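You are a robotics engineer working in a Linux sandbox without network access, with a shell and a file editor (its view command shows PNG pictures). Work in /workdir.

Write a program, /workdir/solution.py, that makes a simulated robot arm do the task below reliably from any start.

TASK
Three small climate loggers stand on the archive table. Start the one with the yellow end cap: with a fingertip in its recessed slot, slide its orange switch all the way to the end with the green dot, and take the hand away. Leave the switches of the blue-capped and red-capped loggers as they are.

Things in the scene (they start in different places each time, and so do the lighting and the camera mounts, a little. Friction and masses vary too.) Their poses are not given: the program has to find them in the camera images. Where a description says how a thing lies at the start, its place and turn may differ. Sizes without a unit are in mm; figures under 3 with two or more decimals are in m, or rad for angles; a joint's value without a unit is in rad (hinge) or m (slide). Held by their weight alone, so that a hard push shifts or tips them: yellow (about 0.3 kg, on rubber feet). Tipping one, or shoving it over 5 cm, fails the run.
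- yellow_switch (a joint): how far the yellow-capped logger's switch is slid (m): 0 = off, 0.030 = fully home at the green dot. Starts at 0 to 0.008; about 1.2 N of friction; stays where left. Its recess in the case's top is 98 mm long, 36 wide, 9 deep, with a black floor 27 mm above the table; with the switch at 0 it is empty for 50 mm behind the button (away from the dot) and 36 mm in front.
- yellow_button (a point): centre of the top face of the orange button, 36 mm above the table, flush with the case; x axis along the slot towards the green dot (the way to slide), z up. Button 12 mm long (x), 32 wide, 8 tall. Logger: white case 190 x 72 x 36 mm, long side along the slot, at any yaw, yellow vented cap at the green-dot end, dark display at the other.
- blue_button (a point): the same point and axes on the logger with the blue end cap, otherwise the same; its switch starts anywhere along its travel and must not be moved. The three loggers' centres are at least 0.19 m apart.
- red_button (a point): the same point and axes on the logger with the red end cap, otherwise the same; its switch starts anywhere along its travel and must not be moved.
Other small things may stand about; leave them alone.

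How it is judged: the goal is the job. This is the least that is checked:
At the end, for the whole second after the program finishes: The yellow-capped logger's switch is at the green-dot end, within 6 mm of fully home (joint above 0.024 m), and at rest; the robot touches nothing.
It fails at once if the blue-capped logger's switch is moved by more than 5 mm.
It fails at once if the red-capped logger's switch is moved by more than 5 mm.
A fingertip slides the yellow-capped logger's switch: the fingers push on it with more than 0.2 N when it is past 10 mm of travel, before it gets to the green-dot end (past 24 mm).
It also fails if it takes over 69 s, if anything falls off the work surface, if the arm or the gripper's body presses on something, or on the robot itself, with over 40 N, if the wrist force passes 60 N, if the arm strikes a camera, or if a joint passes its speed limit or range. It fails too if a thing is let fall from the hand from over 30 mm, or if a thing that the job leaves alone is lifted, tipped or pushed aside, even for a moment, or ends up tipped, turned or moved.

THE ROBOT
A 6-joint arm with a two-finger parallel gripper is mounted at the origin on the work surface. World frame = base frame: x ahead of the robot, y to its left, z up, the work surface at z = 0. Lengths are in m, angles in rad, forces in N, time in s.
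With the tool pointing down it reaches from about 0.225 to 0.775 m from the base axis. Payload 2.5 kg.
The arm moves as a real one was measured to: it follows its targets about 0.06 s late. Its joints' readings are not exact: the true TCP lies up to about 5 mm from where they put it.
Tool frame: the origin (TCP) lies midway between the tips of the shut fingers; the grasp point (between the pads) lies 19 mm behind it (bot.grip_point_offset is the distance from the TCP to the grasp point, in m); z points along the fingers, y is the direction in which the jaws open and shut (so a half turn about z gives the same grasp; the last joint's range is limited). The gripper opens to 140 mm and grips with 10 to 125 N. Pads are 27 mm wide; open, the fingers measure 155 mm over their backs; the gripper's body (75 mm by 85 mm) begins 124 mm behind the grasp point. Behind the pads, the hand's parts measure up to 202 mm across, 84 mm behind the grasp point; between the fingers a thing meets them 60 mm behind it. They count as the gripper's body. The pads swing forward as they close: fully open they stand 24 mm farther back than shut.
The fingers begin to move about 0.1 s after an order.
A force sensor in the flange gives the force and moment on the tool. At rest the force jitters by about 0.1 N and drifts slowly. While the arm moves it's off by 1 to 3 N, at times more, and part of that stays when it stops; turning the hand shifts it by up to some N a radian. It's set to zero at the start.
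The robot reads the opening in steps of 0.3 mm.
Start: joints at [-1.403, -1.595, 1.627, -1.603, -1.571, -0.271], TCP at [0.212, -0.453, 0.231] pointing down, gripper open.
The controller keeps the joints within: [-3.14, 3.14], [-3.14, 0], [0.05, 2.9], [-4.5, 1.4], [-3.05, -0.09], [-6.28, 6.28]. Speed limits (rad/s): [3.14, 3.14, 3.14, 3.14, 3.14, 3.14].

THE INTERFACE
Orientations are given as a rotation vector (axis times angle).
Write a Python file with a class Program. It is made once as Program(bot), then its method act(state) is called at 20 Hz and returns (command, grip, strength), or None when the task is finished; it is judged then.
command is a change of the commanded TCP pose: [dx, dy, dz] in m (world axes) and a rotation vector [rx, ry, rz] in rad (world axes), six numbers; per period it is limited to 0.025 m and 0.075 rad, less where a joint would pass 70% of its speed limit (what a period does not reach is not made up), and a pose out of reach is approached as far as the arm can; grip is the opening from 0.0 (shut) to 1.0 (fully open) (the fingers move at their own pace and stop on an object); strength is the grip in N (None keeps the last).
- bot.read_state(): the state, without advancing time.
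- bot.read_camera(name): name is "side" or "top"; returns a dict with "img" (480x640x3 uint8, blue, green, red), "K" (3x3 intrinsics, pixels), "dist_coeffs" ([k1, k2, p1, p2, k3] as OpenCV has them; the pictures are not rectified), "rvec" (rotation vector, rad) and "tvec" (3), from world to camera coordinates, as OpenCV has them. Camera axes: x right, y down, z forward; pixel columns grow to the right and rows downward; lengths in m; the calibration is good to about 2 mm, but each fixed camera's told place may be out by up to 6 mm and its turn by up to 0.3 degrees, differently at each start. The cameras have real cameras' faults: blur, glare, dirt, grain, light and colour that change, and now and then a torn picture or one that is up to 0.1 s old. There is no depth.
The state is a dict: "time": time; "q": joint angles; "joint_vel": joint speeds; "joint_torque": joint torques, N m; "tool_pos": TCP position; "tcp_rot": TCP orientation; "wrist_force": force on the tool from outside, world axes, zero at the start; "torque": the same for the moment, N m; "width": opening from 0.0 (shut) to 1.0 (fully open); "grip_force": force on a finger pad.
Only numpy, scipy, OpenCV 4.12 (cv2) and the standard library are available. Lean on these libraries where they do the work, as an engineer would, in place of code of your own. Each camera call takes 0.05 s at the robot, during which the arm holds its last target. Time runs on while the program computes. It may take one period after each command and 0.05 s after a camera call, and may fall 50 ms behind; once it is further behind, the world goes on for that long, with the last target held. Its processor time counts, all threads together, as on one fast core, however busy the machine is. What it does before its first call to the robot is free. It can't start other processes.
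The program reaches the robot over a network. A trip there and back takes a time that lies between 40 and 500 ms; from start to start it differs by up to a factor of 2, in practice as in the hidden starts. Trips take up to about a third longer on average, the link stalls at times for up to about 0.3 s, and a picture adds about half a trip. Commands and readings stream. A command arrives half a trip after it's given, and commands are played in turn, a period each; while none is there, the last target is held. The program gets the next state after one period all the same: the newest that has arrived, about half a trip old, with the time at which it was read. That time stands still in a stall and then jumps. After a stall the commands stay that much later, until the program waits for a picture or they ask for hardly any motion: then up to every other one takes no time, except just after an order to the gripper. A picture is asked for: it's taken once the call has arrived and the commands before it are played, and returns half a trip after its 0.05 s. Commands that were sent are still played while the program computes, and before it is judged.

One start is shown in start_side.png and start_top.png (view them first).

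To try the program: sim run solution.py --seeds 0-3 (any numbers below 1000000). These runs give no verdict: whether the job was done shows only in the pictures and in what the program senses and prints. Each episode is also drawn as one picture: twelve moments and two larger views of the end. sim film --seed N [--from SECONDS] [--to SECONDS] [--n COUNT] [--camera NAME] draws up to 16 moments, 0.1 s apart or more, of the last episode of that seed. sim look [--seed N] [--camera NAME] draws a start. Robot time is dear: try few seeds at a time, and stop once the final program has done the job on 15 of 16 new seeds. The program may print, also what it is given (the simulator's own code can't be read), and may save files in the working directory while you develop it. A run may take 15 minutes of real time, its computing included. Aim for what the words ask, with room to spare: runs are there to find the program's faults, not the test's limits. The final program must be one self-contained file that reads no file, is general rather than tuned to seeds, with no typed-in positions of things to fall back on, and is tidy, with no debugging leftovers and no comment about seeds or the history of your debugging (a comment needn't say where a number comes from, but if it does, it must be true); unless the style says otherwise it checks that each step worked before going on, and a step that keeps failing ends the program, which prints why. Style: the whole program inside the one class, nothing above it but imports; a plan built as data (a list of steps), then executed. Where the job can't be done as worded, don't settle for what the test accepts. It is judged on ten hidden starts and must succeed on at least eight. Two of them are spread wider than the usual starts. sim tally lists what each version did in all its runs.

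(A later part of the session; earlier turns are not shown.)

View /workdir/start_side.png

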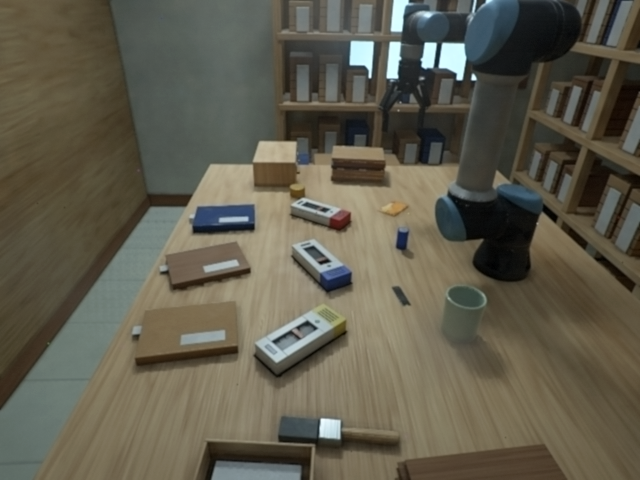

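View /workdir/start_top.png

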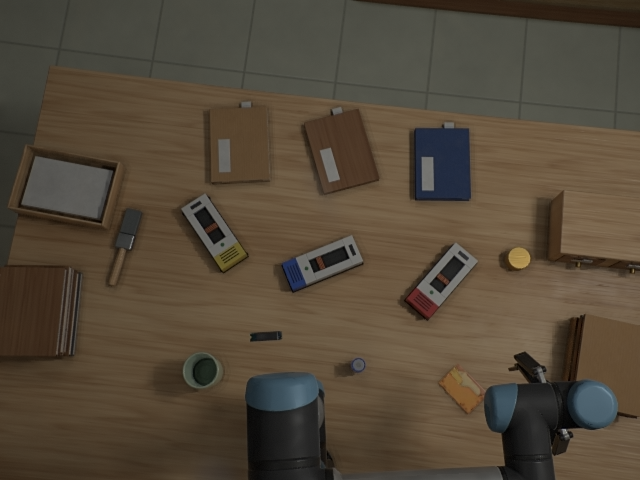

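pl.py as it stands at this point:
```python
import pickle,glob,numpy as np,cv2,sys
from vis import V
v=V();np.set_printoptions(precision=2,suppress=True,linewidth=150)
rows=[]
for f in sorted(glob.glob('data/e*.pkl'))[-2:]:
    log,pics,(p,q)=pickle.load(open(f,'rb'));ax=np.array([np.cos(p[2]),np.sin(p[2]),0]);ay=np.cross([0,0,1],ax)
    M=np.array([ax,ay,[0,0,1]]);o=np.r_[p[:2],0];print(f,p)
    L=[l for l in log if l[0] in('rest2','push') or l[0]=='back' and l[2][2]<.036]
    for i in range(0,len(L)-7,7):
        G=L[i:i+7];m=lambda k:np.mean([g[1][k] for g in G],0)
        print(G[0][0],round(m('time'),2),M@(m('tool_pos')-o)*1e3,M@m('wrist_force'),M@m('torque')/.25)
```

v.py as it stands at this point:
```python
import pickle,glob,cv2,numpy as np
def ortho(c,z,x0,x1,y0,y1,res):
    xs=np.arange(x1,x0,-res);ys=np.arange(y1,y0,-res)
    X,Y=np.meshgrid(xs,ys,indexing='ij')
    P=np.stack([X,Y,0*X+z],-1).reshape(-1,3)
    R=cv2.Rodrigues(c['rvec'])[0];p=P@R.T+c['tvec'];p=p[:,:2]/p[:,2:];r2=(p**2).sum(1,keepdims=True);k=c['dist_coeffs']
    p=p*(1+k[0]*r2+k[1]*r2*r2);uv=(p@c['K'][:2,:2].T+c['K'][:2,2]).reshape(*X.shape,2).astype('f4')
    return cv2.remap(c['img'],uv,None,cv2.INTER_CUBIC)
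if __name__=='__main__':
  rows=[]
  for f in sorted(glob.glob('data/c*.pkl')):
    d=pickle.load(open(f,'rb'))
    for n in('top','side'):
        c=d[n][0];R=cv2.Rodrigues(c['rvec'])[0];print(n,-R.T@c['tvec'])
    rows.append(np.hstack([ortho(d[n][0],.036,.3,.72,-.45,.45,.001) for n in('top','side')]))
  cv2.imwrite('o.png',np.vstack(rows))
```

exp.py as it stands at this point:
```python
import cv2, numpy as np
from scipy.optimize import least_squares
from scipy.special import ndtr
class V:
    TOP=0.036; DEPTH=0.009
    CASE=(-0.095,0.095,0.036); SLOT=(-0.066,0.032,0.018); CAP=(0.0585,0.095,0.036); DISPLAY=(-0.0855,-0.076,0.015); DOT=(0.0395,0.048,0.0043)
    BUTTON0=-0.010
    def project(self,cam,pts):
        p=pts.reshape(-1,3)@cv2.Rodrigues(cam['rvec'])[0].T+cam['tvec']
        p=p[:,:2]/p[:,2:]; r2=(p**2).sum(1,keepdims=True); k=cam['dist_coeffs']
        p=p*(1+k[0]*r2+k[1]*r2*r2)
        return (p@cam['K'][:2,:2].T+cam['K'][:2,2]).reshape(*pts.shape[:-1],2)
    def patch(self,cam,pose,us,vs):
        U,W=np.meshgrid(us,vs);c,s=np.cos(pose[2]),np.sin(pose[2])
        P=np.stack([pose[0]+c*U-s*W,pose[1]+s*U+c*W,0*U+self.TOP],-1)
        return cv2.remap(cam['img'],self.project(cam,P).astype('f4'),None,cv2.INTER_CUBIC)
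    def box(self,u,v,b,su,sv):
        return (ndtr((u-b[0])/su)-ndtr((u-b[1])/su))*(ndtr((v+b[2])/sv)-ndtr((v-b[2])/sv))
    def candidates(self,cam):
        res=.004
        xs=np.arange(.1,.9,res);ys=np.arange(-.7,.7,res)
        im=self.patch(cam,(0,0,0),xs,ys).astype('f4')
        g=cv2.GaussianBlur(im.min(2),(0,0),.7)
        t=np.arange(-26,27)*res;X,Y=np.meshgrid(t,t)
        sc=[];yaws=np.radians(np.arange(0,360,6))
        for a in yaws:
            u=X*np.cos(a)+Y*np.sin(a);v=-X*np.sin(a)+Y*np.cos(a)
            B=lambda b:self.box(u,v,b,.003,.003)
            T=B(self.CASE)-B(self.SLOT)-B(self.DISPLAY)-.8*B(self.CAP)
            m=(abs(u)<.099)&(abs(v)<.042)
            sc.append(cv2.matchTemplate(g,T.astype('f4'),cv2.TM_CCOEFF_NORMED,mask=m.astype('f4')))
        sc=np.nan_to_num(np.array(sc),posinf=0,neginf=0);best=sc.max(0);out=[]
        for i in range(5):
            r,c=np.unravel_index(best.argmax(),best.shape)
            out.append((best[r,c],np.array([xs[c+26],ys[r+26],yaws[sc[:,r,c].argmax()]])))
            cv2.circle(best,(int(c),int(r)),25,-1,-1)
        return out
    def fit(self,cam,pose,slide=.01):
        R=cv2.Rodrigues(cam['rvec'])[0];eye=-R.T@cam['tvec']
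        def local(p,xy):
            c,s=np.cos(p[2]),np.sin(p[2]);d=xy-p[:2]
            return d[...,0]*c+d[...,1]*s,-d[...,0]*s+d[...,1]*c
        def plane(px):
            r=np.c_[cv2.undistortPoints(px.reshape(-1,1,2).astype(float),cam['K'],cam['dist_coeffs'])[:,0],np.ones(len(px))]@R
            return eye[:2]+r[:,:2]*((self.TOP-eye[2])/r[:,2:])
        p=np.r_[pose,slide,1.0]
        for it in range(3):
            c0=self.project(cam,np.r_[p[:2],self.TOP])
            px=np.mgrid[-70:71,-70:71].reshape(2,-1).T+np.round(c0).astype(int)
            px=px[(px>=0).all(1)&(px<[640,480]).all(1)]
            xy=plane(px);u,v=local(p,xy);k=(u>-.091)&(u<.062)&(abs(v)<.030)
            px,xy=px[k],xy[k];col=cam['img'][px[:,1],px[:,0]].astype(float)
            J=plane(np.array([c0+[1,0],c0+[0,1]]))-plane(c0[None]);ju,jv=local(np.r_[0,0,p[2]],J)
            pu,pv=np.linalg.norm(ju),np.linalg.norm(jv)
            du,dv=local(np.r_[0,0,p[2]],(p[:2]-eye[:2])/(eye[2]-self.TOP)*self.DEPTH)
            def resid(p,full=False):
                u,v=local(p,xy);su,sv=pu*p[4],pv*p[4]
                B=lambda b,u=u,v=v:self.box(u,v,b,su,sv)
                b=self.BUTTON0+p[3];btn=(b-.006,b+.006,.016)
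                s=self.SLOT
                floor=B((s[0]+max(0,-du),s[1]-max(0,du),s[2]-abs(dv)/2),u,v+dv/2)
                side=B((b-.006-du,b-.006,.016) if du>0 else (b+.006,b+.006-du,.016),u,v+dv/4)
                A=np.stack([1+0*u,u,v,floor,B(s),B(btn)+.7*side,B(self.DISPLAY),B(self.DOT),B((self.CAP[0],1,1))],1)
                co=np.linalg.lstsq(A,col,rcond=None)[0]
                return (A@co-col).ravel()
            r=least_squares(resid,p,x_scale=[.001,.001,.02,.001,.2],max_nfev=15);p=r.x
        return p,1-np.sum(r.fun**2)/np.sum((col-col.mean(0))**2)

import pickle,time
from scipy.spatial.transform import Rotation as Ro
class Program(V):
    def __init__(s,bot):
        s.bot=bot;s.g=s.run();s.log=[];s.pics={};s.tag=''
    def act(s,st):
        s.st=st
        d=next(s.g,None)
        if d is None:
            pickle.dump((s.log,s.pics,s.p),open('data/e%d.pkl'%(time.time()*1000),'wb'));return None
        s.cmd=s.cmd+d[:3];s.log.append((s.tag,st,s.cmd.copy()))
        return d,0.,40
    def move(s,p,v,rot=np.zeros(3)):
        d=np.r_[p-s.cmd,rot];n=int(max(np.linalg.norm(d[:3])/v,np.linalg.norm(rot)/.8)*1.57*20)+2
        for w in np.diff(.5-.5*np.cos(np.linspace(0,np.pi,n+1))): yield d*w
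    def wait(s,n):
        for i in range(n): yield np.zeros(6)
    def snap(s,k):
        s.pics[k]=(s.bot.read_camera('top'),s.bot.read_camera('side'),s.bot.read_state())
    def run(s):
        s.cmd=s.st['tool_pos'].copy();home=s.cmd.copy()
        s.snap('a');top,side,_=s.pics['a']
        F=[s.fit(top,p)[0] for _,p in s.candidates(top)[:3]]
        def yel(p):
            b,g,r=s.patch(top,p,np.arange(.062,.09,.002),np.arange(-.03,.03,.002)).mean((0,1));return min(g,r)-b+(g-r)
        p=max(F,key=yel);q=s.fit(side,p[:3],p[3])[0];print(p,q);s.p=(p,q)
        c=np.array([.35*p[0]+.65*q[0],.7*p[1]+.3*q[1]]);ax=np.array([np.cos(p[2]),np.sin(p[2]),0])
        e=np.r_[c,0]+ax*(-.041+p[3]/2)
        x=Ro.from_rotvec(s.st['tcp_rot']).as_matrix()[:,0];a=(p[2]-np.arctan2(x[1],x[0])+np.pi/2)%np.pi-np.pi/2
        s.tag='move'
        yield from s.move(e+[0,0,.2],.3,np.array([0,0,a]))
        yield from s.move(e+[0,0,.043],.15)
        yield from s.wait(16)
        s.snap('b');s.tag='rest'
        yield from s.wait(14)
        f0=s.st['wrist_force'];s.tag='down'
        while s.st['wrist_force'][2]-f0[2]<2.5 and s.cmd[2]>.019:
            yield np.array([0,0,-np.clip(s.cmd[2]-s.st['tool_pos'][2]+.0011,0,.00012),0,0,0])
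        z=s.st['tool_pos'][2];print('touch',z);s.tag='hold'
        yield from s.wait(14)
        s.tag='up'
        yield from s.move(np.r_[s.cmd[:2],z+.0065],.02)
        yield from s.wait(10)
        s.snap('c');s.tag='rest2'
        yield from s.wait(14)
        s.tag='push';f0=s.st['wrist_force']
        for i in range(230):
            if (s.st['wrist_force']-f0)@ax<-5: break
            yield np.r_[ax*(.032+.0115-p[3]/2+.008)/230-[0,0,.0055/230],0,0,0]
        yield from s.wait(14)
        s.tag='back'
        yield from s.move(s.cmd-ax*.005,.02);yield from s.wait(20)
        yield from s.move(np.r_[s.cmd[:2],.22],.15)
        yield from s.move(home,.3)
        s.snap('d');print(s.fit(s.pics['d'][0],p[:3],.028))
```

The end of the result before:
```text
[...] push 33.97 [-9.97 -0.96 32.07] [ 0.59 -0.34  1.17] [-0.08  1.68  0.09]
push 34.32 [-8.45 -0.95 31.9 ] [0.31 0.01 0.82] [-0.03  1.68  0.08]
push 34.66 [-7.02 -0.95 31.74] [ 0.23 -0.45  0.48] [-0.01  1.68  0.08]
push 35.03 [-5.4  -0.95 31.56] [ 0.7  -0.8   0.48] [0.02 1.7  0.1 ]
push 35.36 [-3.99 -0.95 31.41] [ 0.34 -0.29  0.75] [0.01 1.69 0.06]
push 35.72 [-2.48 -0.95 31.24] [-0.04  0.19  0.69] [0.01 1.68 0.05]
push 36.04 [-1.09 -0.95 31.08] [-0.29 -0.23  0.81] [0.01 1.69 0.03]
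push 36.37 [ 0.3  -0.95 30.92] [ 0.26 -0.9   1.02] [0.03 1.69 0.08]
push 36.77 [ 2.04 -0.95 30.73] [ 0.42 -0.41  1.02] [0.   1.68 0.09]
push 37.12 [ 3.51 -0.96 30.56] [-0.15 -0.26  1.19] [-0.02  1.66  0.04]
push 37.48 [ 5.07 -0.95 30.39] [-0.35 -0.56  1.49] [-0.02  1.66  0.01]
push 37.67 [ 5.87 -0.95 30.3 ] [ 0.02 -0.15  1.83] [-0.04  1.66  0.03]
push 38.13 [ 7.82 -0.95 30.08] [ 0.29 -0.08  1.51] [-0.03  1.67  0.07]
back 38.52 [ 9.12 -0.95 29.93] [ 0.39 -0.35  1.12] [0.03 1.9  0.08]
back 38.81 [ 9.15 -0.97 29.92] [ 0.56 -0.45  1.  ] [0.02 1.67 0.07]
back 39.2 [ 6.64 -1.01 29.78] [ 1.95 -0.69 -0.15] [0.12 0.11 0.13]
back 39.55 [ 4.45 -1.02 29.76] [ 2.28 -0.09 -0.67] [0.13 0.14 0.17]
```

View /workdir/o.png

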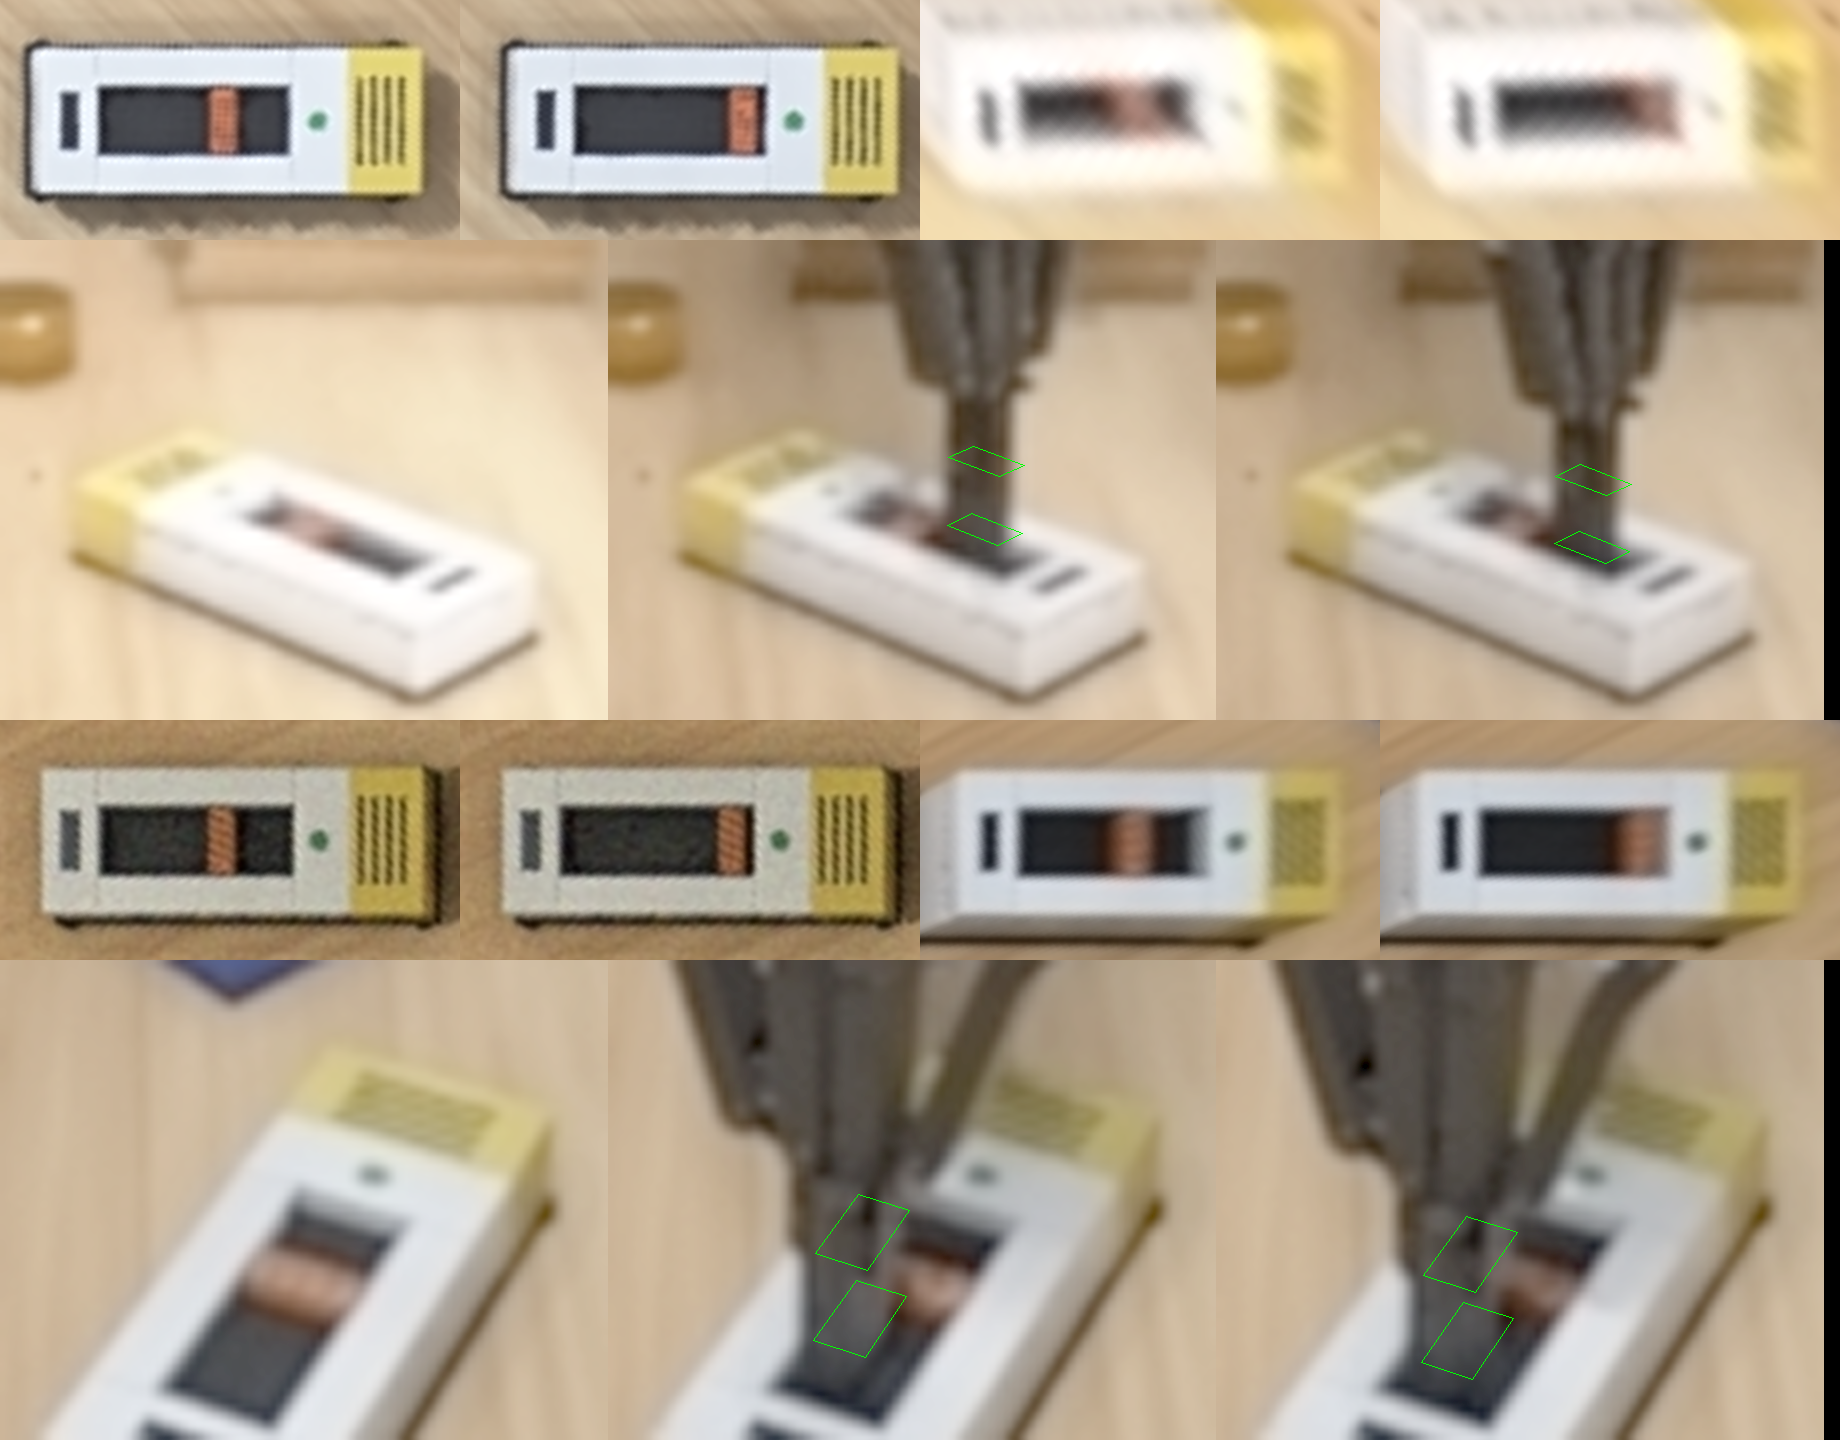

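```bash
cd /workdir; cat > chk.py <<'E'
import pickle,glob,numpy as np
from scipy.optimize import least_squares
from scipy.spatial.transform import Rotation as Ro
np.set_printoptions(precision=2,suppress=True,linewidth=170)
for f in sorted(glob.glob('data/e*.pkl'))[:2]:
    log,pics,(p,q)=pickle.load(open(f,'rb'));ay=np.array([-np.sin(p[2]),np.cos(p[2]),0])
    m=np.array([l[1]['torque']@ay for l in log if l[0]=='push']);print((m-m[:5].mean())[::5]/.3)
def fk(q,L):
    T=np.diag([-1.,-1,1,1])
    for t,d,a,al in zip(q,[.1625,0,0,.1333,.0997,.0996+L],[0,-.425,-.3922,0,0,0],[np.pi/2,0,0,np.pi/2,-np.pi/2,0]):
        c,s,ca,sa=np.cos(t),np.sin(t),np.cos(al),np.sin(al)
        T=T@np.array([[c,-s*ca,s*sa,a*c],[s,c*ca,-c*sa,a*s],[0,sa,ca,d],[0,0,0,1]])
    return T
q0=np.array([-1.4033,-1.5945,1.6272,-1.6035,-1.5708,-.2713]);L=fk(q0,0)[2,3]-.2312;print(fk(q0,L)[:3,3],L)
for x,y in((.33,0),(.38,0),(.45,0),(.6,.3),(.62,.38),(.66,.4)):
  for z in(.035,.15):
    out=[]
    for a in np.arange(0,6.28,.785):
        zt=-np.array([np.sin(.4)*np.cos(a),np.sin(.4)*np.sin(a),np.cos(.4)])
        def r(q):
            T=fk(np.r_[q,0],L);return np.r_[T[:3,3]-[x,y,z],.3*(T[:3,2]-zt)]
        s=least_squares(r,[np.arctan2(y,x)-.3,-1.4,1.8,-2,-1.57]);out.append(s.x[2] if s.cost<1e-9 else np.nan)
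    print(x,y,z,'elbow',np.array(out))
E
python chk.py
```

```text
[-0.02  0.02  0.09  0.05  0.04  0.07 -0.02  0.06  0.05  0.06  0.03  0.04  1.39  1.43  1.46  1.4   1.38  1.42  1.4   1.41  1.45  1.42  1.45  1.48  1.41  1.4   1.42  2.12
  2.05  2.1   2.08]
[ 0.02 -0.01  0.    0.05 -0.01  0.01 -0.   -0.02  0.02  0.    0.03 -0.03  0.01 -0.02  0.01 -0.01 -0.    0.04  1.14  1.13  1.13  1.08  1.07  1.09  1.07  1.04  0.99  1.05
  1.03  1.02  0.98]
[ 0.21 -0.45  0.23] 0.24375832115841603
0.33 0 0.035 elbow [2.07 2.17 2.4  2.66 2.74 2.58 2.34 2.14]
0.33 0 0.15 elbow [1.86 1.95 2.17 2.4  2.45 2.31 2.1  1.92]
0.38 0 0.035 elbow [1.94 2.04 2.29 2.56 2.67 2.52 2.25 2.02]
0.38 0 0.15 elbow [1.74 1.84 2.08 2.33 2.41 2.27 2.02 1.81]
0.45 0 0.035 elbow [1.74 1.86 2.13 2.41 2.53 2.38 2.09 1.84]
0.45 0 0.15 elbow [1.54 1.67 1.94 2.21 2.31 2.17 1.89 1.64]
0.6 0.3 0.035 elbow [0.96 0.93 1.25 1.64 1.92 1.94 1.7  1.3 ]
0.6 0.3 0.15 elbow [0.69 0.66 1.05 1.48 1.77 1.79 1.53 1.1 ]
0.62 0.38 0.035 elbow [0.65 0.54 0.95 1.41 1.73 1.79 1.55 1.12]
0.62 0.38 0.15 elbow [0.12  nan 0.69 1.24 1.58 1.64 1.39 0.9 ]
0.66 0.4 0.035 elbow [ nan  nan 0.69 1.24 1.58 1.64 1.4  0.9 ]
0.66 0.4 0.15 elbow [ nan  nan 0.29 1.06 1.44 1.5  1.23 0.63]
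```

```bash
cd /workdir; cat > solution.py <<'E'
import cv2
import numpy as np
from scipy.optimize import least_squares
from scipy.spatial.transform import Rotation
from scipy.special import ndtr


class Program:
    """Slides the yellow-capped logger's switch home with the shut fingertips.

    The logger's feet may grip less than its switch does. So the fingers lean
    over the button and sink as they push, which presses the feet on the table.
    """

    # The logger's top face, in its own frame: u towards the green dot, v across.
    # Rectangles are (u from, u to, half width).
    CASE = (-0.095, 0.095, 0.036)
    CAP = (0.0585, 0.095, 0.036)
    SLOT = (-0.066, 0.032, 0.018)
    DISPLAY = (-0.0855, -0.076, 0.015)
    DOT = (0.0395, 0.048, 0.0043)
    BUTTON = (-0.016, -0.004, 0.016)  # with the switch at 0
    TOP = 0.036
    DEPTH = 0.009
    TRAVEL = 0.030
    HOME_READING = 0.027  # a switch seen beyond this is home

    # Vision.
    SEARCH_X = (0.10, 0.90)
    SEARCH_Y = (-0.70, 0.70)
    MIN_MATCH = 0.6
    MIN_FIT = 0.8
    MIN_YELLOW = 0.15
    CAMERA_SHIFT = 0.003  # typical calibration errors
    CAMERA_TURN = 0.0026

    # Hand and arm.
    PAD_HALF_WIDTH = 0.0135
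    WRIST_TO_TCP = 0.345
    WRIST_REACH = (0.23, 0.80)
    LEANS = (0.4, 0.3, 0.2, 0.1, 0.0)
    GRIP = 20.0

    # Motion. Heights are those of the fingertip's leading edge.
    PERIOD = 0.05
    TRANSIT_HEIGHT = 0.18
    HOVER_HEIGHT = TOP + 0.006
    ENTRY_OFFSETS = ((0, 0), (0, 0.010), (0, -0.010), (-0.010, 0), (0.010, 0))
    PROBE_SPEED = 0.003
    PROBE_LEAD = 0.0013  # bounds the touch force, however late the readings are
    TOUCH_FORCE = 4.0
    STROKE_SPEED = 0.006
    STROKE_CLEARANCE = (0.0063, 0.0012)  # above the slot's floor: first, least
    SINK_SLOPE = 0.1
    MAX_BEARING = 6.0
    MAX_FORCE = 20.0
    BUTTON_MOMENT = 0.15
    OVERTRAVEL = 0.001
    LAST_RESTART = 45.0  # a later restart would not finish in the time allowed

    def __init__(self, bot):
        self.bot = bot
        self.state = bot.read_state()
        self.pos = self.state["tool_pos"].copy()  # commanded TCP pose
        self.rot = Rotation.from_rotvec(self.state["tcp_rot"])
        self.park_pose = (self.pos, self.rot)
        self.centre = self.axis = self.switch = None  # the yellow logger
        self.lean = 0.0
        self.floor = None  # height of the slot's floor, as felt
        self.rim_landings = 0
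        # (step, tries, step to go on with after a failure)
        plan = [
            (self.locate, 4, self.locate),
            (self.approach, 2, self.approach),
            (self.seat, len(self.ENTRY_OFFSETS), self.seat),
            (self.slide, 2, self.withdraw),
            (self.withdraw, 2, self.withdraw),
            (self.locate, 4, self.locate),
            (self.confirm, 2, self.approach),
        ]
        self.commands = self.execute(plan)

    def act(self, state):
        self.state = state
        command = next(self.commands, None)
        if command is None:
            return None
        self.pos = self.pos + command[:3]
        self.rot = Rotation.from_rotvec(command[3:]) * self.rot
        return command, 0.0, self.GRIP

    def execute(self, plan):
        """Runs the steps. Each yields commands and returns its fault, if any."""
        steps = [step for step, _, _ in plan]
        failures = [0] * len(plan)
        index = 0
        while index < len(plan):
            step, tries, resume = plan[index]
            fault = yield from step()
            if fault is None:
                index += 1
                continue
            print(f"{step.__name__}: {fault}")
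            failures[index] += 1
            following = index if resume == step else steps.index(resume)
            late = following < index and self.state["time"] > self.LAST_RESTART
            if late or failures[index] >= tries:
                why = "no time to try again" if late else "it keeps failing"
                print(f"Giving up at {step.__name__}: {why}.")
                yield from self.lift()
                return
            index = following
        print(f"Done: the switch is seen at {self.switch * 1000:.1f} mm.")

    # ---------------------------------------------------------------- steps

    def locate(self):
        """Finds the yellow logger and its switch, from both cameras if it can."""
        yield np.zeros(6)
        cameras = [self.bot.read_camera(name) for name in ("top", "side")]
        for first, second in (cameras, cameras[::-1]):
            seen = self.find_yellow(first)
            if seen is not None:
                break
        else:
            return "no yellow-capped logger in the pictures"
        views = [(first, seen)]
        other, quality = self.fit(second, seen[:3])
        if quality > self.MIN_FIT and np.linalg.norm(other[:2] - seen[:2]) < 0.03:
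            views.append((second, other))
        self.centre = self.fuse(views)
        self.axis = np.array([np.cos(seen[2]), np.sin(seen[2]), 0.0])
        self.switch = seen[3]

    def approach(self):
        """Brings the leaning fingers above the empty part of the slot."""
        low, high = self.WRIST_REACH
        for self.lean in self.LEANS:
            wrist = self.entry(0.0) + self.WRIST_TO_TCP * np.sin(self.lean) * self.axis
            if low < np.linalg.norm(wrist[:2]) < high:
                break
        x = self.axis * np.copysign(1.0, self.axis @ self.rot.apply([1, 0, 0]))
        down = np.array([0.0, 0.0, -1.0])
        upright = Rotation.from_matrix(np.column_stack([x, np.cross(down, x), down]))
        rot = Rotation.from_rotvec(self.lean * self.across()) * upright
        yield from self.move(self.entry(self.TRANSIT_HEIGHT), 0.4, rot)
        if not (yield from self.settle()):
            return "the hand did not arrive above the logger"
        if self.state["width"] > 0.02:
            return "the fingers did not shut"

    def seat(self):
        """Lowers the fingertip into the slot, feeling for the slot's floor."""
        yield from self.move(self.entry(self.HOVER_HEIGHT), 0.15)
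        if not (yield from self.settle()):
            return "the hand did not arrive above the slot"
        if self.floor is None:
            lowest = self.TOP - self.DEPTH - 0.007
        else:
            lowest = self.floor + self.STROKE_CLEARANCE[0] - 0.001
        touch = yield from self.probe(lowest)
        if touch is not None and touch < self.TOP - self.DEPTH / 2 + 0.001:
            self.floor = touch
        elif touch is not None or self.floor is None:
            yield from self.move(self.entry(self.HOVER_HEIGHT), 0.05)
            self.rim_landings += 1
            return "the fingertip missed the slot"
        yield from self.move(self.entry(self.floor + self.STROKE_CLEARANCE[0]), 0.03)
        if not (yield from self.settle()):
            return "the fingertip is caught in the slot"

    def slide(self):
        """Feels for the button, then pushes it by the travel it has left."""
        rest_force, rest_moment = yield from self.tare()
        start = self.pos
        lowest = start[2] - self.STROKE_CLEARANCE[0] + self.STROKE_CLEARANCE[1]
        step = self.STROKE_SPEED * self.PERIOD
        # Sinking advances the overhanging face at the button's height too.
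        forward = self.axis - [0, 0, np.tan(self.lean)]
        goal = self.BUTTON[0] + self.switch - self.SLOT[0]
        met = False
        last_free = 0.0
        while (self.pos - start) @ forward < goal:
            force = self.state["wrist_force"] - rest_force
            if np.linalg.norm(force) > self.MAX_FORCE:
                return "the fingertip met too much resistance"
            if not met:
                reached = (self.state["tool_pos"] - start) @ forward
                moment = (self.state["torque"] - rest_moment) @ self.across()
                met = moment > self.BUTTON_MOMENT
                if met:
                    contact = (last_free + reached) / 2
                    goal = contact + self.TRAVEL - self.switch + self.OVERTRAVEL
                last_free = reached
            sinking = self.pos[2] > lowest and force[2] < self.MAX_BEARING
            yield np.r_[step * self.axis[:2], -step * self.SINK_SLOPE * sinking, 0, 0, 0]
        yield from self.hold(4)
        if not met:
            return "the fingertip did not meet the button"

    def withdraw(self):
        """Backs off the button and parks the arm out of the cameras' way."""
        if self.pos[2] < self.HOVER_HEIGHT:
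            yield from self.move(self.pos - 0.003 * self.axis, 0.02)
        yield from self.lift()
        yield from self.move(self.park_pose[0], 0.4, self.park_pose[1])
        if not (yield from self.settle()):
            return "the arm did not get clear"

    def confirm(self):
        """Checks where the switch was last seen."""
        yield np.zeros(6)
        if self.switch < self.HOME_READING:
            return f"the switch is only at {self.switch * 1000:.1f} mm"

    # --------------------------------------------------------------- motion

    def across(self):
        return np.cross([0, 0, 1], self.axis)

    def edge_offset(self):
        """From the TCP to the leading lower edge of the leaning fingertip."""
        return self.PAD_HALF_WIDTH * (np.cos(self.lean) * self.axis - [0, 0, np.sin(self.lean)])

    def entry(self, height):
        """TCP position that centres the fingertip in the gap behind the button."""
        slope = np.tan(self.lean)
        heel = min(2 * self.PAD_HALF_WIDTH * np.cos(self.lean), self.DEPTH / max(slope, 1e-6))
        rear = self.SLOT[0] + heel
        front = self.BUTTON[0] + self.switch - self.DEPTH * slope
        du, dv = self.ENTRY_OFFSETS[self.rim_landings % len(self.ENTRY_OFFSETS)]
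        edge = np.r_[self.centre, height] + ((rear + front) / 2 + du) * self.axis
        return edge + dv * self.across() - self.edge_offset()

    def move(self, pos, speed, rot=None):
        """A straight move that starts and stops smoothly."""
        turn = np.zeros(3) if rot is None else (rot * self.rot.inv()).as_rotvec()
        change = np.r_[pos - self.pos, turn]
        seconds = np.pi / 2 * max(np.linalg.norm(change[:3]) / speed, np.linalg.norm(turn))
        phase = np.linspace(0, np.pi, int(seconds / self.PERIOD) + 4)
        for share in np.diff((1 - np.cos(phase)) / 2):
            yield change * share

    def lift(self):
        height = max(self.pos[2], self.TRANSIT_HEIGHT)
        yield from self.move(np.r_[self.pos[:2], height], 0.2)

    def hold(self, periods):
        for _ in range(periods):
            yield np.zeros(6)

    def settle(self):
        """Waits for the arm to reach its target; if it can't, adopts its pose."""
        for _ in range(50):
            rot = Rotation.from_rotvec(self.state["tcp_rot"])
            distance = np.linalg.norm(self.state["tool_pos"] - self.pos)
            if distance < 0.0004 and (rot * self.rot.inv()).magnitude() < 0.005:
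                return True
            yield np.zeros(6)
        self.pos, self.rot = self.state["tool_pos"].copy(), rot
        return False

    def tare(self):
        """The force and moment read at rest."""
        readings = []
        for _ in range(7):
            yield np.zeros(6)
            readings.append((self.state["wrist_force"], self.state["torque"]))
        return np.median(readings, axis=0)

    def probe(self, lowest):
        """Creeps down to a height; returns the height of a touch on the way."""
        rest_force, _ = yield from self.tare()
        drop = self.edge_offset()[2]
        while True:
            height = self.state["tool_pos"][2] + drop
            if self.state["wrist_force"][2] - rest_force[2] > self.TOUCH_FORCE:
                return height
            if height < lowest + 0.0003:
                return None
            target = max(height - self.PROBE_LEAD, lowest)
            dz = np.clip(target - self.pos[2] - drop, -self.PROBE_SPEED * self.PERIOD, 0)
            yield np.array([0, 0, dz, 0, 0, 0])

    # --------------------------------------------------------------- vision
    # A pose is (x, y, yaw) of a logger's top face.

    @staticmethod
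    def eye(camera):
        return -cv2.Rodrigues(camera["rvec"])[0].T @ camera["tvec"]

    @staticmethod
    def to_local(yaw, offsets):
        c, s = np.cos(yaw), np.sin(yaw)
        x, y = offsets[..., 0], offsets[..., 1]
        return c * x + s * y, c * y - s * x

    @staticmethod
    def rectangle(rect, u, v, blur):
        """A blurred rectangle's coverage at the points (u, v)."""
        along = ndtr((u - rect[0]) / blur[0]) - ndtr((u - rect[1]) / blur[0])
        return along * (ndtr((v + rect[2]) / blur[1]) - ndtr((v - rect[2]) / blur[1]))

    def to_pixels(self, camera, xy):
        """Projects points at the height of the loggers' tops."""
        points = np.insert(xy.reshape(-1, 2), 2, self.TOP, axis=1)
        pixels, _ = cv2.projectPoints(
            points, camera["rvec"], camera["tvec"], camera["K"], camera["dist_coeffs"])
        return pixels.reshape(xy.shape)

    def to_plane(self, camera, pixels):
        """The inverse of to_pixels."""
        ideal = cv2.undistortPoints(
            pixels.reshape(-1, 1, 2).astype(float), camera["K"], camera["dist_coeffs"])
        rays = np.insert(ideal[:, 0], 2, 1.0, axis=1) @ cv2.Rodrigues(camera["rvec"])[0]
        eye = self.eye(camera)
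        return eye[:2] + rays[:, :2] * (self.TOP - eye[2]) / rays[:, 2:]

    def rectify(self, camera, pose, us, vs):
        """The picture resampled on a grid in a pose's frame: rows v, columns u."""
        grid = np.stack(np.meshgrid(us, vs), axis=-1)
        xy = np.stack(self.to_local(-pose[2], grid), axis=-1) + pose[:2]
        pixels = self.to_pixels(camera, xy).astype(np.float32)
        return cv2.remap(camera["img"], pixels, None, cv2.INTER_LINEAR).astype(np.float32)

    def candidates(self, camera):
        """Rough poses of the loggers, by matching a template at every yaw."""
        cell, half = 0.004, 26
        xs, ys = np.arange(*self.SEARCH_X, cell), np.arange(*self.SEARCH_Y, cell)
        whiteness = self.rectify(camera, np.zeros(3), xs, ys).min(axis=2)
        whiteness = cv2.GaussianBlur(whiteness, (0, 0), 0.7)
        ticks = np.arange(-half, half + 1) * cell
        grid = np.stack(np.meshgrid(ticks, ticks), axis=-1)
        yaws = np.radians(np.arange(0, 360, 6))
        parts = ((self.CASE, 1), (self.SLOT, -1), (self.DISPLAY, -1), (self.CAP, -0.8))
        scores = []
        for yaw in yaws:
            u, v = self.to_local(yaw, grid)
            template = sum(w * self.rectangle(r, u, v, (0.003, 0.003)) for r, w in parts)
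            mask = (abs(u) < self.CASE[1] + cell) & (abs(v) < self.CASE[2] + 1.5 * cell)
            scores.append(cv2.matchTemplate(
                whiteness, template.astype(np.float32), cv2.TM_CCOEFF_NORMED,
                mask=mask.astype(np.float32)))
        scores = np.array(scores)
        scores[~(scores <= 1)] = 0  # blank areas have no defined score
        best = scores.max(axis=0)
        poses = []
        while best.max() > self.MIN_MATCH and len(poses) < 6:
            _, _, _, (col, row) = cv2.minMaxLoc(best)
            yaw = yaws[scores[:, row, col].argmax()]
            poses.append(np.array([xs[col + half], ys[row + half], yaw]))
            cv2.circle(best, (col, row), half, 0, -1)
        return poses

    def yellowness(self, camera, pose):
        """How yellow the cap is beside the white case; red and blue give about 0 or less."""
        vs = np.r_[np.linspace(-0.030, -0.024, 4), np.linspace(0.024, 0.030, 4)]
        cap, case = (
            np.median(self.rectify(camera, pose, np.linspace(*span, 12), vs), axis=(0, 1))
            for span in ((0.065, 0.088), (0.010, 0.050)))
        blue, green, red = cap / np.maximum(case, 1)
        return (min(green, red) - blue) / max(blue, green, red, 0.1)

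    def find_yellow(self, camera):
        """(x, y, yaw, switch) of the yellow-capped logger, or None."""
        rated = [(self.yellowness(camera, pose), pose) for pose in self.candidates(camera)]
        for yellowness, pose in sorted(rated, key=lambda item: -item[0]):
            if yellowness > self.MIN_YELLOW:
                seen, quality = self.fit(camera, pose)
                if quality > self.MIN_FIT:
                    return seen
        return None

    def rough_switch(self, camera, pose):
        """The switch value that puts the button on the slot's most orange part."""
        values = np.linspace(-0.006, self.TRAVEL + 0.006, 43)
        strip = self.rectify(
            camera, pose, np.mean(self.BUTTON[:2]) + values, np.linspace(-0.01, 0.01, 7))
        orange = cv2.blur(strip[..., 2] - strip[..., 0], (9, 1)).mean(axis=0)
        return values[orange.argmax()]

    def fit(self, camera, pose):
        """Fits the top face's pattern to the picture.

        Returns (x, y, yaw, switch) and the share of the pixels' variance explained.
        """
        eye = self.eye(camera)
        height, width = camera["img"].shape[:2]
        window = np.mgrid[-70:71, -70:71].reshape(2, -1).T
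        sharpness = 1.0
        for _ in range(3):
            middle = self.to_pixels(camera, pose[:2])
            pixels = window + np.round(middle).astype(int)
            xy = self.to_plane(camera, pixels)
            u, v = self.to_local(pose[2], xy - pose[:2])
            keep = (u > self.CASE[0] + 0.004) & (u < self.CAP[0] + 0.004)
            keep &= abs(v) < self.CASE[2] - 0.006
            keep &= ((pixels >= 0) & (pixels < [width, height])).all(axis=1)
            if keep.sum() < 100:
                return np.r_[pose, 0.0], 0.0
            xy = xy[keep]
            colours = camera["img"][pixels[keep, 1], pixels[keep, 0]].astype(float)
            pixel_steps = self.to_plane(camera, middle + np.eye(2)) - pose[:2]
            pixel_size = np.linalg.norm(self.to_local(pose[2], pixel_steps), axis=1)
            parallax = self.to_local(
                pose[2], (pose[:2] - eye[:2]) * self.DEPTH / (eye[2] - self.TOP))
            result = least_squares(
                self.misfit, np.r_[pose, self.rough_switch(camera, pose), sharpness],
                x_scale=[0.001, 0.001, 0.02, 0.001, 0.2], max_nfev=15,
                args=(xy, colours, pixel_size, parallax))
            pose, sharpness = result.x[:3], result.x[4]
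        variance = np.sum((colours - colours.mean(axis=0)) ** 2)
        return result.x[:4], 1 - np.sum(result.fun ** 2) / max(variance, 1.0)

    def misfit(self, params, xy, colours, pixel_size, parallax):
        """Pixel residuals of the pattern, each part given its best-fitting colour."""
        u, v = self.to_local(params[2], xy - params[:2])
        blur = pixel_size * params[4]
        du, dv = parallax
        rear, front, half = np.add(self.BUTTON, [params[3], params[3], 0])
        face = (rear - du, rear, half) if du > 0 else (front, front - du, half)
        floor = (self.SLOT[0] - min(du, 0), self.SLOT[1] - max(du, 0), self.SLOT[2] - abs(dv) / 2)
        button = self.rectangle((rear, front, half), u, v, blur)
        parts = [
            np.ones_like(u), u, v,
            button + 0.7 * self.rectangle(face, u, v + dv / 4, blur),
            self.rectangle(floor, u, v + dv / 2, blur),
        ]
        parts += [self.rectangle(r, u, v, blur)
                  for r in (self.SLOT, self.DISPLAY, self.DOT, self.CAP)]
        basis = np.column_stack(parts)
        return (basis @ np.linalg.lstsq(basis, colours, rcond=None)[0] - colours).ravel()

    def fuse(self, views):
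        """Averages the cameras' positions, trusting each across its line of sight."""
        weights = []
        for camera, seen in views:
            ray = np.r_[seen[:2], self.TOP] - self.eye(camera)
            spread = self.CAMERA_SHIFT ** 2 + self.CAMERA_TURN ** 2 * (ray @ ray)
            weights.append((np.eye(2) - np.outer(ray[:2], ray[:2]) / (ray @ ray)) / spread)
        total = sum(w @ seen[:2] for w, (_, seen) in zip(weights, views))
        return np.linalg.solve(sum(weights), total)
E
sed -i 's/sharpness/softness/g' solution.py
cat > tv.py <<'E'
import pickle,glob,numpy as np,time
from solution import Program
np.set_printoptions(precision=4,suppress=True,linewidth=170)
P=Program.__new__(Program)
S=[]
for f in sorted(glob.glob('data/c*.pkl')):
    d=pickle.load(open(f,'rb'));S.append((d['top'][0],d['side'][0]))
for f in sorted(glob.glob('data/e*.pkl')):
    pics=pickle.load(open(f,'rb'))[1];S+=[pics['a'][:2],pics['d'][:2]]
for top,side in S:
    t=time.process_time();a=P.find_yellow(top);t=time.process_time()-t
    print('top',a,round(t,2),[round(float(P.yellowness(top,p)),2) for p in P.candidates(top)],'| side fit',*P.fit(side,a[:3]))
    print('    side alone',P.find_yellow(side),[round(float(P.yellowness(side,p)),2) for p in P.candidates(side)])
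E
OMP_NUM_THREADS=1 python tv.py
```

```text
top [ 0.5417 -0.0588  1.014   0.005 ] 0.68 [-0.52, 0.02, 0.39] | side fit [ 0.5407 -0.0607  1.0148  0.0037] 0.9636031019112568
    side alone [ 0.5407 -0.0607  1.0148  0.0037] [0.35, 0.05, -0.46]
top [ 0.5451 -0.2828  3.6055  0.    ] 0.64 [-0.2, 0.42, 0.03] | side fit [ 0.5398 -0.2751  3.619   0.0064] 0.942208315320111
    side alone [ 0.5398 -0.2751  3.619   0.0062] [0.01, -0.55, 0.32]
top [0.4934 0.2598 4.2516 0.0047] 0.64 [0.01, -0.57, 0.41] | side fit [0.4928 0.2645 4.2561 0.0051] 0.9816438669019789
    side alone [0.4928 0.2645 4.2561 0.0051] [0.38, -0.57, 0.06]
top [0.5536 0.1079 2.9922 0.0063] 0.64 [0.42, -0.01, -0.55] | side fit [0.5596 0.1127 2.9721 0.0059] 0.7409239128542996
    side alone [0.558  0.0959 2.9971 0.0062] [-0.01, 0.35, -0.24, 0.01]
top [ 0.5417 -0.0588  1.014   0.005 ] 0.62 [-0.52, 0.02, 0.39] | side fit [ 0.5407 -0.0607  1.0151  0.0037] 0.9639551174130356
    side alone [ 0.5407 -0.0607  1.0151  0.0037] [0.37, 0.05, -0.47]
top [ 0.5451 -0.0531  1.0167  0.0301] 0.62 [0.39, -0.52, 0.03] | side fit [ 0.5446 -0.0546  1.0166  0.0291] 0.9684245964774496
    side alone [ 0.5446 -0.0546  1.0166  0.0291] [0.39, 0.06, -0.49]
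top [0.4934 0.2598 4.2516 0.0047] 0.64 [0.01, -0.57, 0.41] | side fit [0.4928 0.2645 4.2561 0.0051] 0.9816137748362744
    side alone [0.4928 0.2645 4.2561 0.0051] [0.37, -0.57, 0.05]
top [0.4831 0.239  4.2529 0.0047] 0.62 [0.0, -0.57, 0.41] | side fit [0.4827 0.2439 4.2568 0.0051] 0.9813545445221046
    side alone [0.4827 0.2439 4.2568 0.0051] [0.37, -0.61, 0.07]
top [ 0.4112 -0.276   5.4573  0.007 ] 0.63 [-0.02, 0.4, -0.52] | side fit [ 0.4125 -0.2765  5.4297  0.0096] 0.9555498144357191
    side alone [ 0.4125 -0.2765  5.4297  0.0096] [-0.56, 0.28, 0.03]
top [ 0.4166 -0.282   5.4536  0.0289] 0.58 [0.4, -0.01, -0.52] | side fit [ 0.4187 -0.282   5.4394  0.0229] 0.965150238805489
    side alone [ 0.4187 -0.282   5.4394  0.0229] [-0.56, 0.29, 0.03]
top [0.4934 0.2598 4.2516 0.0047] 0.58 [0.01, -0.57, 0.41] | side fit [0.4928 0.2645 4.2561 0.0051] 0.9816137748362744
    side alone [0.4928 0.2645 4.2561 0.0051] [0.37, -0.57, 0.05]
top [0.4932 0.2594 4.2519 0.0292] 0.59 [-0.0, -0.58, 0.39] | side fit [0.4925 0.2641 4.2577 0.0267] 0.9834082884983452
    side alone [0.4925 0.2641 4.2577 0.0267] [0.37, -0.57, 0.06]
```

```bash
cd /workdir; python - <<'E'
s=open('solution.py').read()
a=s.index('        cameras = [self.bot.read_camera(name)');b=s.index('        self.centre = self.fuse(views)')
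s=s[:a]+'''        views = [view for view in (self.look("top", 3), self.look("side", 1)) if view]
        if not views:
            return "no yellow-capped logger in the pictures"
        seen = views[0][1]
        views = [view for view in views if np.linalg.norm(view[1][:2] - seen[:2]) < 0.04]
'''+s[b:]
s=s.replace('''    def find_yellow(self, camera):''','''    def look(self, name, tries):
        """A picture that shows the yellow-capped logger and its fit, or None."""
        for _ in range(tries):
            camera = self.bot.read_camera(name)
            seen = self.find_yellow(camera)
            if seen is not None:
                return camera, seen
        return None

    def find_yellow(self, camera):''')
s=s.replace('''"""How yellow the cap is beside the white case; red and blue give about 0 or less."""''','''"""The cap's hue beside the white case: near 1 yellow, 0 red, -1 blue."""''')
s=s.replace('''        blue, green, red = cap / np.maximum(case, 1)
        return (min(green, red) - blue) / max(blue, green, red, 0.1)''','''        blue, green, red = tint = cap / np.maximum(case, 1)
        return (min(green, red) - blue) / max(np.ptp(tint), 0.1)''').replace("MIN_YELLOW = 0.15","MIN_YELLOW = 0.45")
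s=s.replace("(self.locate, 4, self.locate)","(self.locate, 2, self.locate)")
open('solution.py','w').write(s)
E
OMP_NUM_THREADS=1 python tv.py | cut -c1-90 | head -8
cat > mkdbg.py <<'E'
s=open('solution.py').read().replace('class Program:','class Base:')
s+='''
import pickle,time
class Program(Base):
    def __init__(s,bot):
        s.log=[];s.looks=[];s.tag='';super().__init__(bot)
    def act(s,st):
        r=super().act(st);s.log.append((s.tag,st,s.pos.copy()))
        if r is None: pickle.dump((s.log,s.looks,s.axis,s.lean),open('data/s%d.pkl'%(time.time()*1000),'wb'))
        return r
    def look(s,n,t):
        r=super().look(n,t);s.looks.append((n,r));print(n,round(s.state['time'],1),None if r is None else np.round(r[1],4));return r
    def probe(s,l):
        r=yield from super().probe(l);print('touch',r,'lean',s.lean,round(s.state['time'],1));return r
    def slide(s):
        s.tag='slide';r=yield from super().slide();s.tag='after';return r
'''
open('dbg.py','w').write(s)
E
python mkdbg.py; sim run dbg.py --seeds 2,6,7
cat > pl.py <<'E'
import pickle,glob,numpy as np,cv2,sys
from solution import Program
P=Program.__new__(Program);np.set_printoptions(precision=1,suppress=True,linewidth=200);rows=[]
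for f in sorted(glob.glob('data/s*.pkl'))[-int(sys.argv[1]):]:
    log,looks,ax,lean=pickle.load(open(f,'rb'));ay=np.cross([0,0,1],ax)
    T=[r for n,r in looks if n=='top' and r];print(f,T[0][1]*1e3)
    L=[l for l in log if l[0]=='slide'];n=len(L);i0=[l[0] for l in log].index('slide');L=log[i0:i0+n+16]
    s=np.array([(l[1]['tool_pos']-L[0][2])@(ax-[0,0,np.tan(lean)]) for l in L])*1e3
    m=np.array([l[1]['torque']@ay for l in L]);m=(m-np.median(m[:7]))/.3
    fz=np.array([l[1]['wrist_force'][2] for l in L]);fz-=np.median(fz[:7])
    print(' s ',s[10::7]);print(' m ',m[10::7]);print(' fz',fz[10::7]);print(' onset',s[np.argmax(m>.5)],'end',s.max(),'peak m',m.max())
    rows.append(np.hstack([P.rectify(c,T[0][1],np.arange(-.115,.115,.0005),np.arange(.05,-.05,-.0005)) for c,_ in (T[0],T[-1])]))
cv2.imwrite('o.png',np.vstack(rows))
E
python pl.py 3
```

View /workdir/o.png

```text
top [ 0.5417 -0.0588  1.014   0.005 ] 0.66 [-1.0, 0.04, 0.78] | side fit [ 0.5407 -0.0607 
    side alone [ 0.5407 -0.0607  1.0148  0.0037] [0.76, 0.08, -1.0]
top [ 0.5451 -0.2828  3.6055  0.    ] 0.64 [-1.0, 0.92, 0.08] | side fit [ 0.5398 -0.2751 
    side alone [ 0.5398 -0.2751  3.619   0.0062] [0.02, -1.0, 0.85]
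top [0.4934 0.2598 4.2516 0.0047] 0.7 [0.02, -1.0, 0.8] | side fit [0.4928 0.2645 4.2561 0
    side alone [0.4928 0.2645 4.2561 0.0051] [0.77, -1.0, 0.1]
top [0.5536 0.1079 2.9922 0.0063] 0.66 [0.85, -0.02, -1.0] | side fit [0.5596 0.1127 2.972
    side alone [0.558  0.0959 2.9971 0.0062] [-0.01, 0.84, -1.0, 0.09]
seed 2: ran (39.83 s, 2.87 s of it while the program computed)
  peaks (forces smoothed over 0.04 s; joint_speed as a share of its limit): {'wrist_N': 14.87, 'joint_speed': 0.41}
  printed:
    top 0.0 [0.4934 0.2598 4.2509 0.0047]
    side 0.0 [0.4931 0.2641 4.2579 0.0049]
    touch 0.02746828633362331 lean 0.4 18.5
    top 34.6 [0.4931 0.2589 4.251  0.029 ]
    side 34.6 [0.4925 0.2637 4.2571 0.0268]
    Done: the switch is seen at 29.0 mm.
seed 6: ran (34.63 s, 2.83 s of it while the program computed)
  peaks (forces smoothed over 0.04 s; joint_speed as a share of its limit): {'wrist_N': 13.63, 'joint_speed': 0.26}
  printed:
    top 0.0 [ 0.5564 -0.1783  5.9082  0.0061]
    side 0.0 [ 0.5546 -0.1764  5.8851  0.0078]
    touch 0.02816857182273442 lean 0.4 16.4
    top 29.5 [ 0.5572 -0.1786  5.9092  0.0298]
    side 29.5 [ 0.5558 -0.1765  5.8844  0.0343]
    Done: the switch is seen at 29.8 mm.
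seed 7: ran (30.54 s, 2.73 s of it while the program computed)
  peaks (forces smoothed over 0.04 s; joint_speed as a share of its limit): {'wrist_N': 15.38, 'joint_speed': 0.38}
  printed:
    top 0.0 [ 4.9030e-01 -2.9930e-01  4.4818e+00  3.3000e-03]
    side 0.0 [ 4.930e-01 -3.001e-01  4.492e+00  4.200e-03]
    touch 0.0273104137315514 lean 0.4 13.7
    top 26.3 [ 0.4903 -0.2997  4.4821  0.0296]
    side 26.3 [ 0.4927 -0.3001  4.4874  0.0178]
    Done: the switch is seen at 29.6 mm.
seed 2 drawn, picture: /workdir/pics/film_11_2.png
seed 6 drawn, picture: /workdir/pics/film_11_6.png
seed 7 drawn, picture: /workdir/pics/film_11_7.png
3 run
data/s1799213989389.pkl [ 490.3 -299.3 4481.8    3.3]
 s  [-0.   0.4  2.4  4.   6.3  8.5 10.2 12.9 14.9 17.4 19.4 21.5 23.7 25.8 28.  29.7 32.4 34.7 36.5 39.1 41.1 43.4 45.4 46.6]
 m  [-0.   0.   0.1  0.1  0.1  0.1  0.   0.1  0.1  0.   0.5  1.8  2.5  2.7  2.8  2.8  2.9  2.7  2.7  2.8  2.8  2.8  2.9  5.8]
 fz [-0.2  0.1  0.9  0.5  1.3  0.4  0.8  1.4  1.2  1.9  1.1  1.7  3.7  3.7  4.8  4.4  5.5  5.2  5.1  4.6  3.8  4.6  4.7  6.3]
 onset 19.444612133345316 end 46.59623562023502 peak m 5.78541883413814
data/s1799213991312.pkl [ 556.4 -178.3 5908.2    6.1]
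 s  [ 0.   0.   0.9  3.1  5.4  6.9  8.9 10.8 13.3 15.8 17.4 20.3 22.3 24.6 26.5 28.9 31.1 33.2 35.5 37.8 40.  42.3 43.8]
 m  [0.  0.  0.  0.  0.1 0.1 0.2 0.2 0.1 0.1 0.2 1.7 2.3 2.8 2.9 2.8 2.9 2.7 2.8 2.8 3.  2.8 6.6]
 fz [ 0.2  0.2 -0.4  0.4  1.2  1.5  1.6  1.3  1.2  0.6  1.7  1.7  3.1  3.2  4.6  4.8  4.6  4.1  4.2  4.7  5.6  4.5  6.4]
 onset 19.352830694141872 end 43.88041518739538 peak m 6.634618665512401
data/s1799213994178.pkl [ 493.4  259.8 4250.9    4.7]
 s  [ 0.  -0.   1.4  3.6  5.7  7.9 10.1 11.  13.5 16.  18.4 20.4 21.9 24.6 27.  28.3 31.1 32.5 35.3 37.5 39.5 41.4 43.5 46.1 48.2 50.2 52.7 53.7]
 m  [-0.   0.  -0.1 -0.  -0.  -0.  -0.   0.  -0.  -0.   0.  -0.  -0.   0.  -0.   1.   1.6  2.   2.5  2.5  2.6  2.6  2.5  2.5  2.5  2.4  2.5  1.5]
 fz [ 0.   0.2  0.3 -0.   1.3  0.5  0.8  0.4  1.   1.2  1.4  1.2  1.1  0.8 -0.2 -0.2  1.6  2.3  3.2  3.6  4.   3.9  3.4  4.3  4.1  3.4  3.9  2.6]
 onset 28.04549474512309 end 53.86710428724506 peak m 2.616874138712023
[ WARN:0@0.383] global loadsave.cpp:1063 imwrite_ Unsupported depth image for selected encoder is fallbacked to CV_8U.
```

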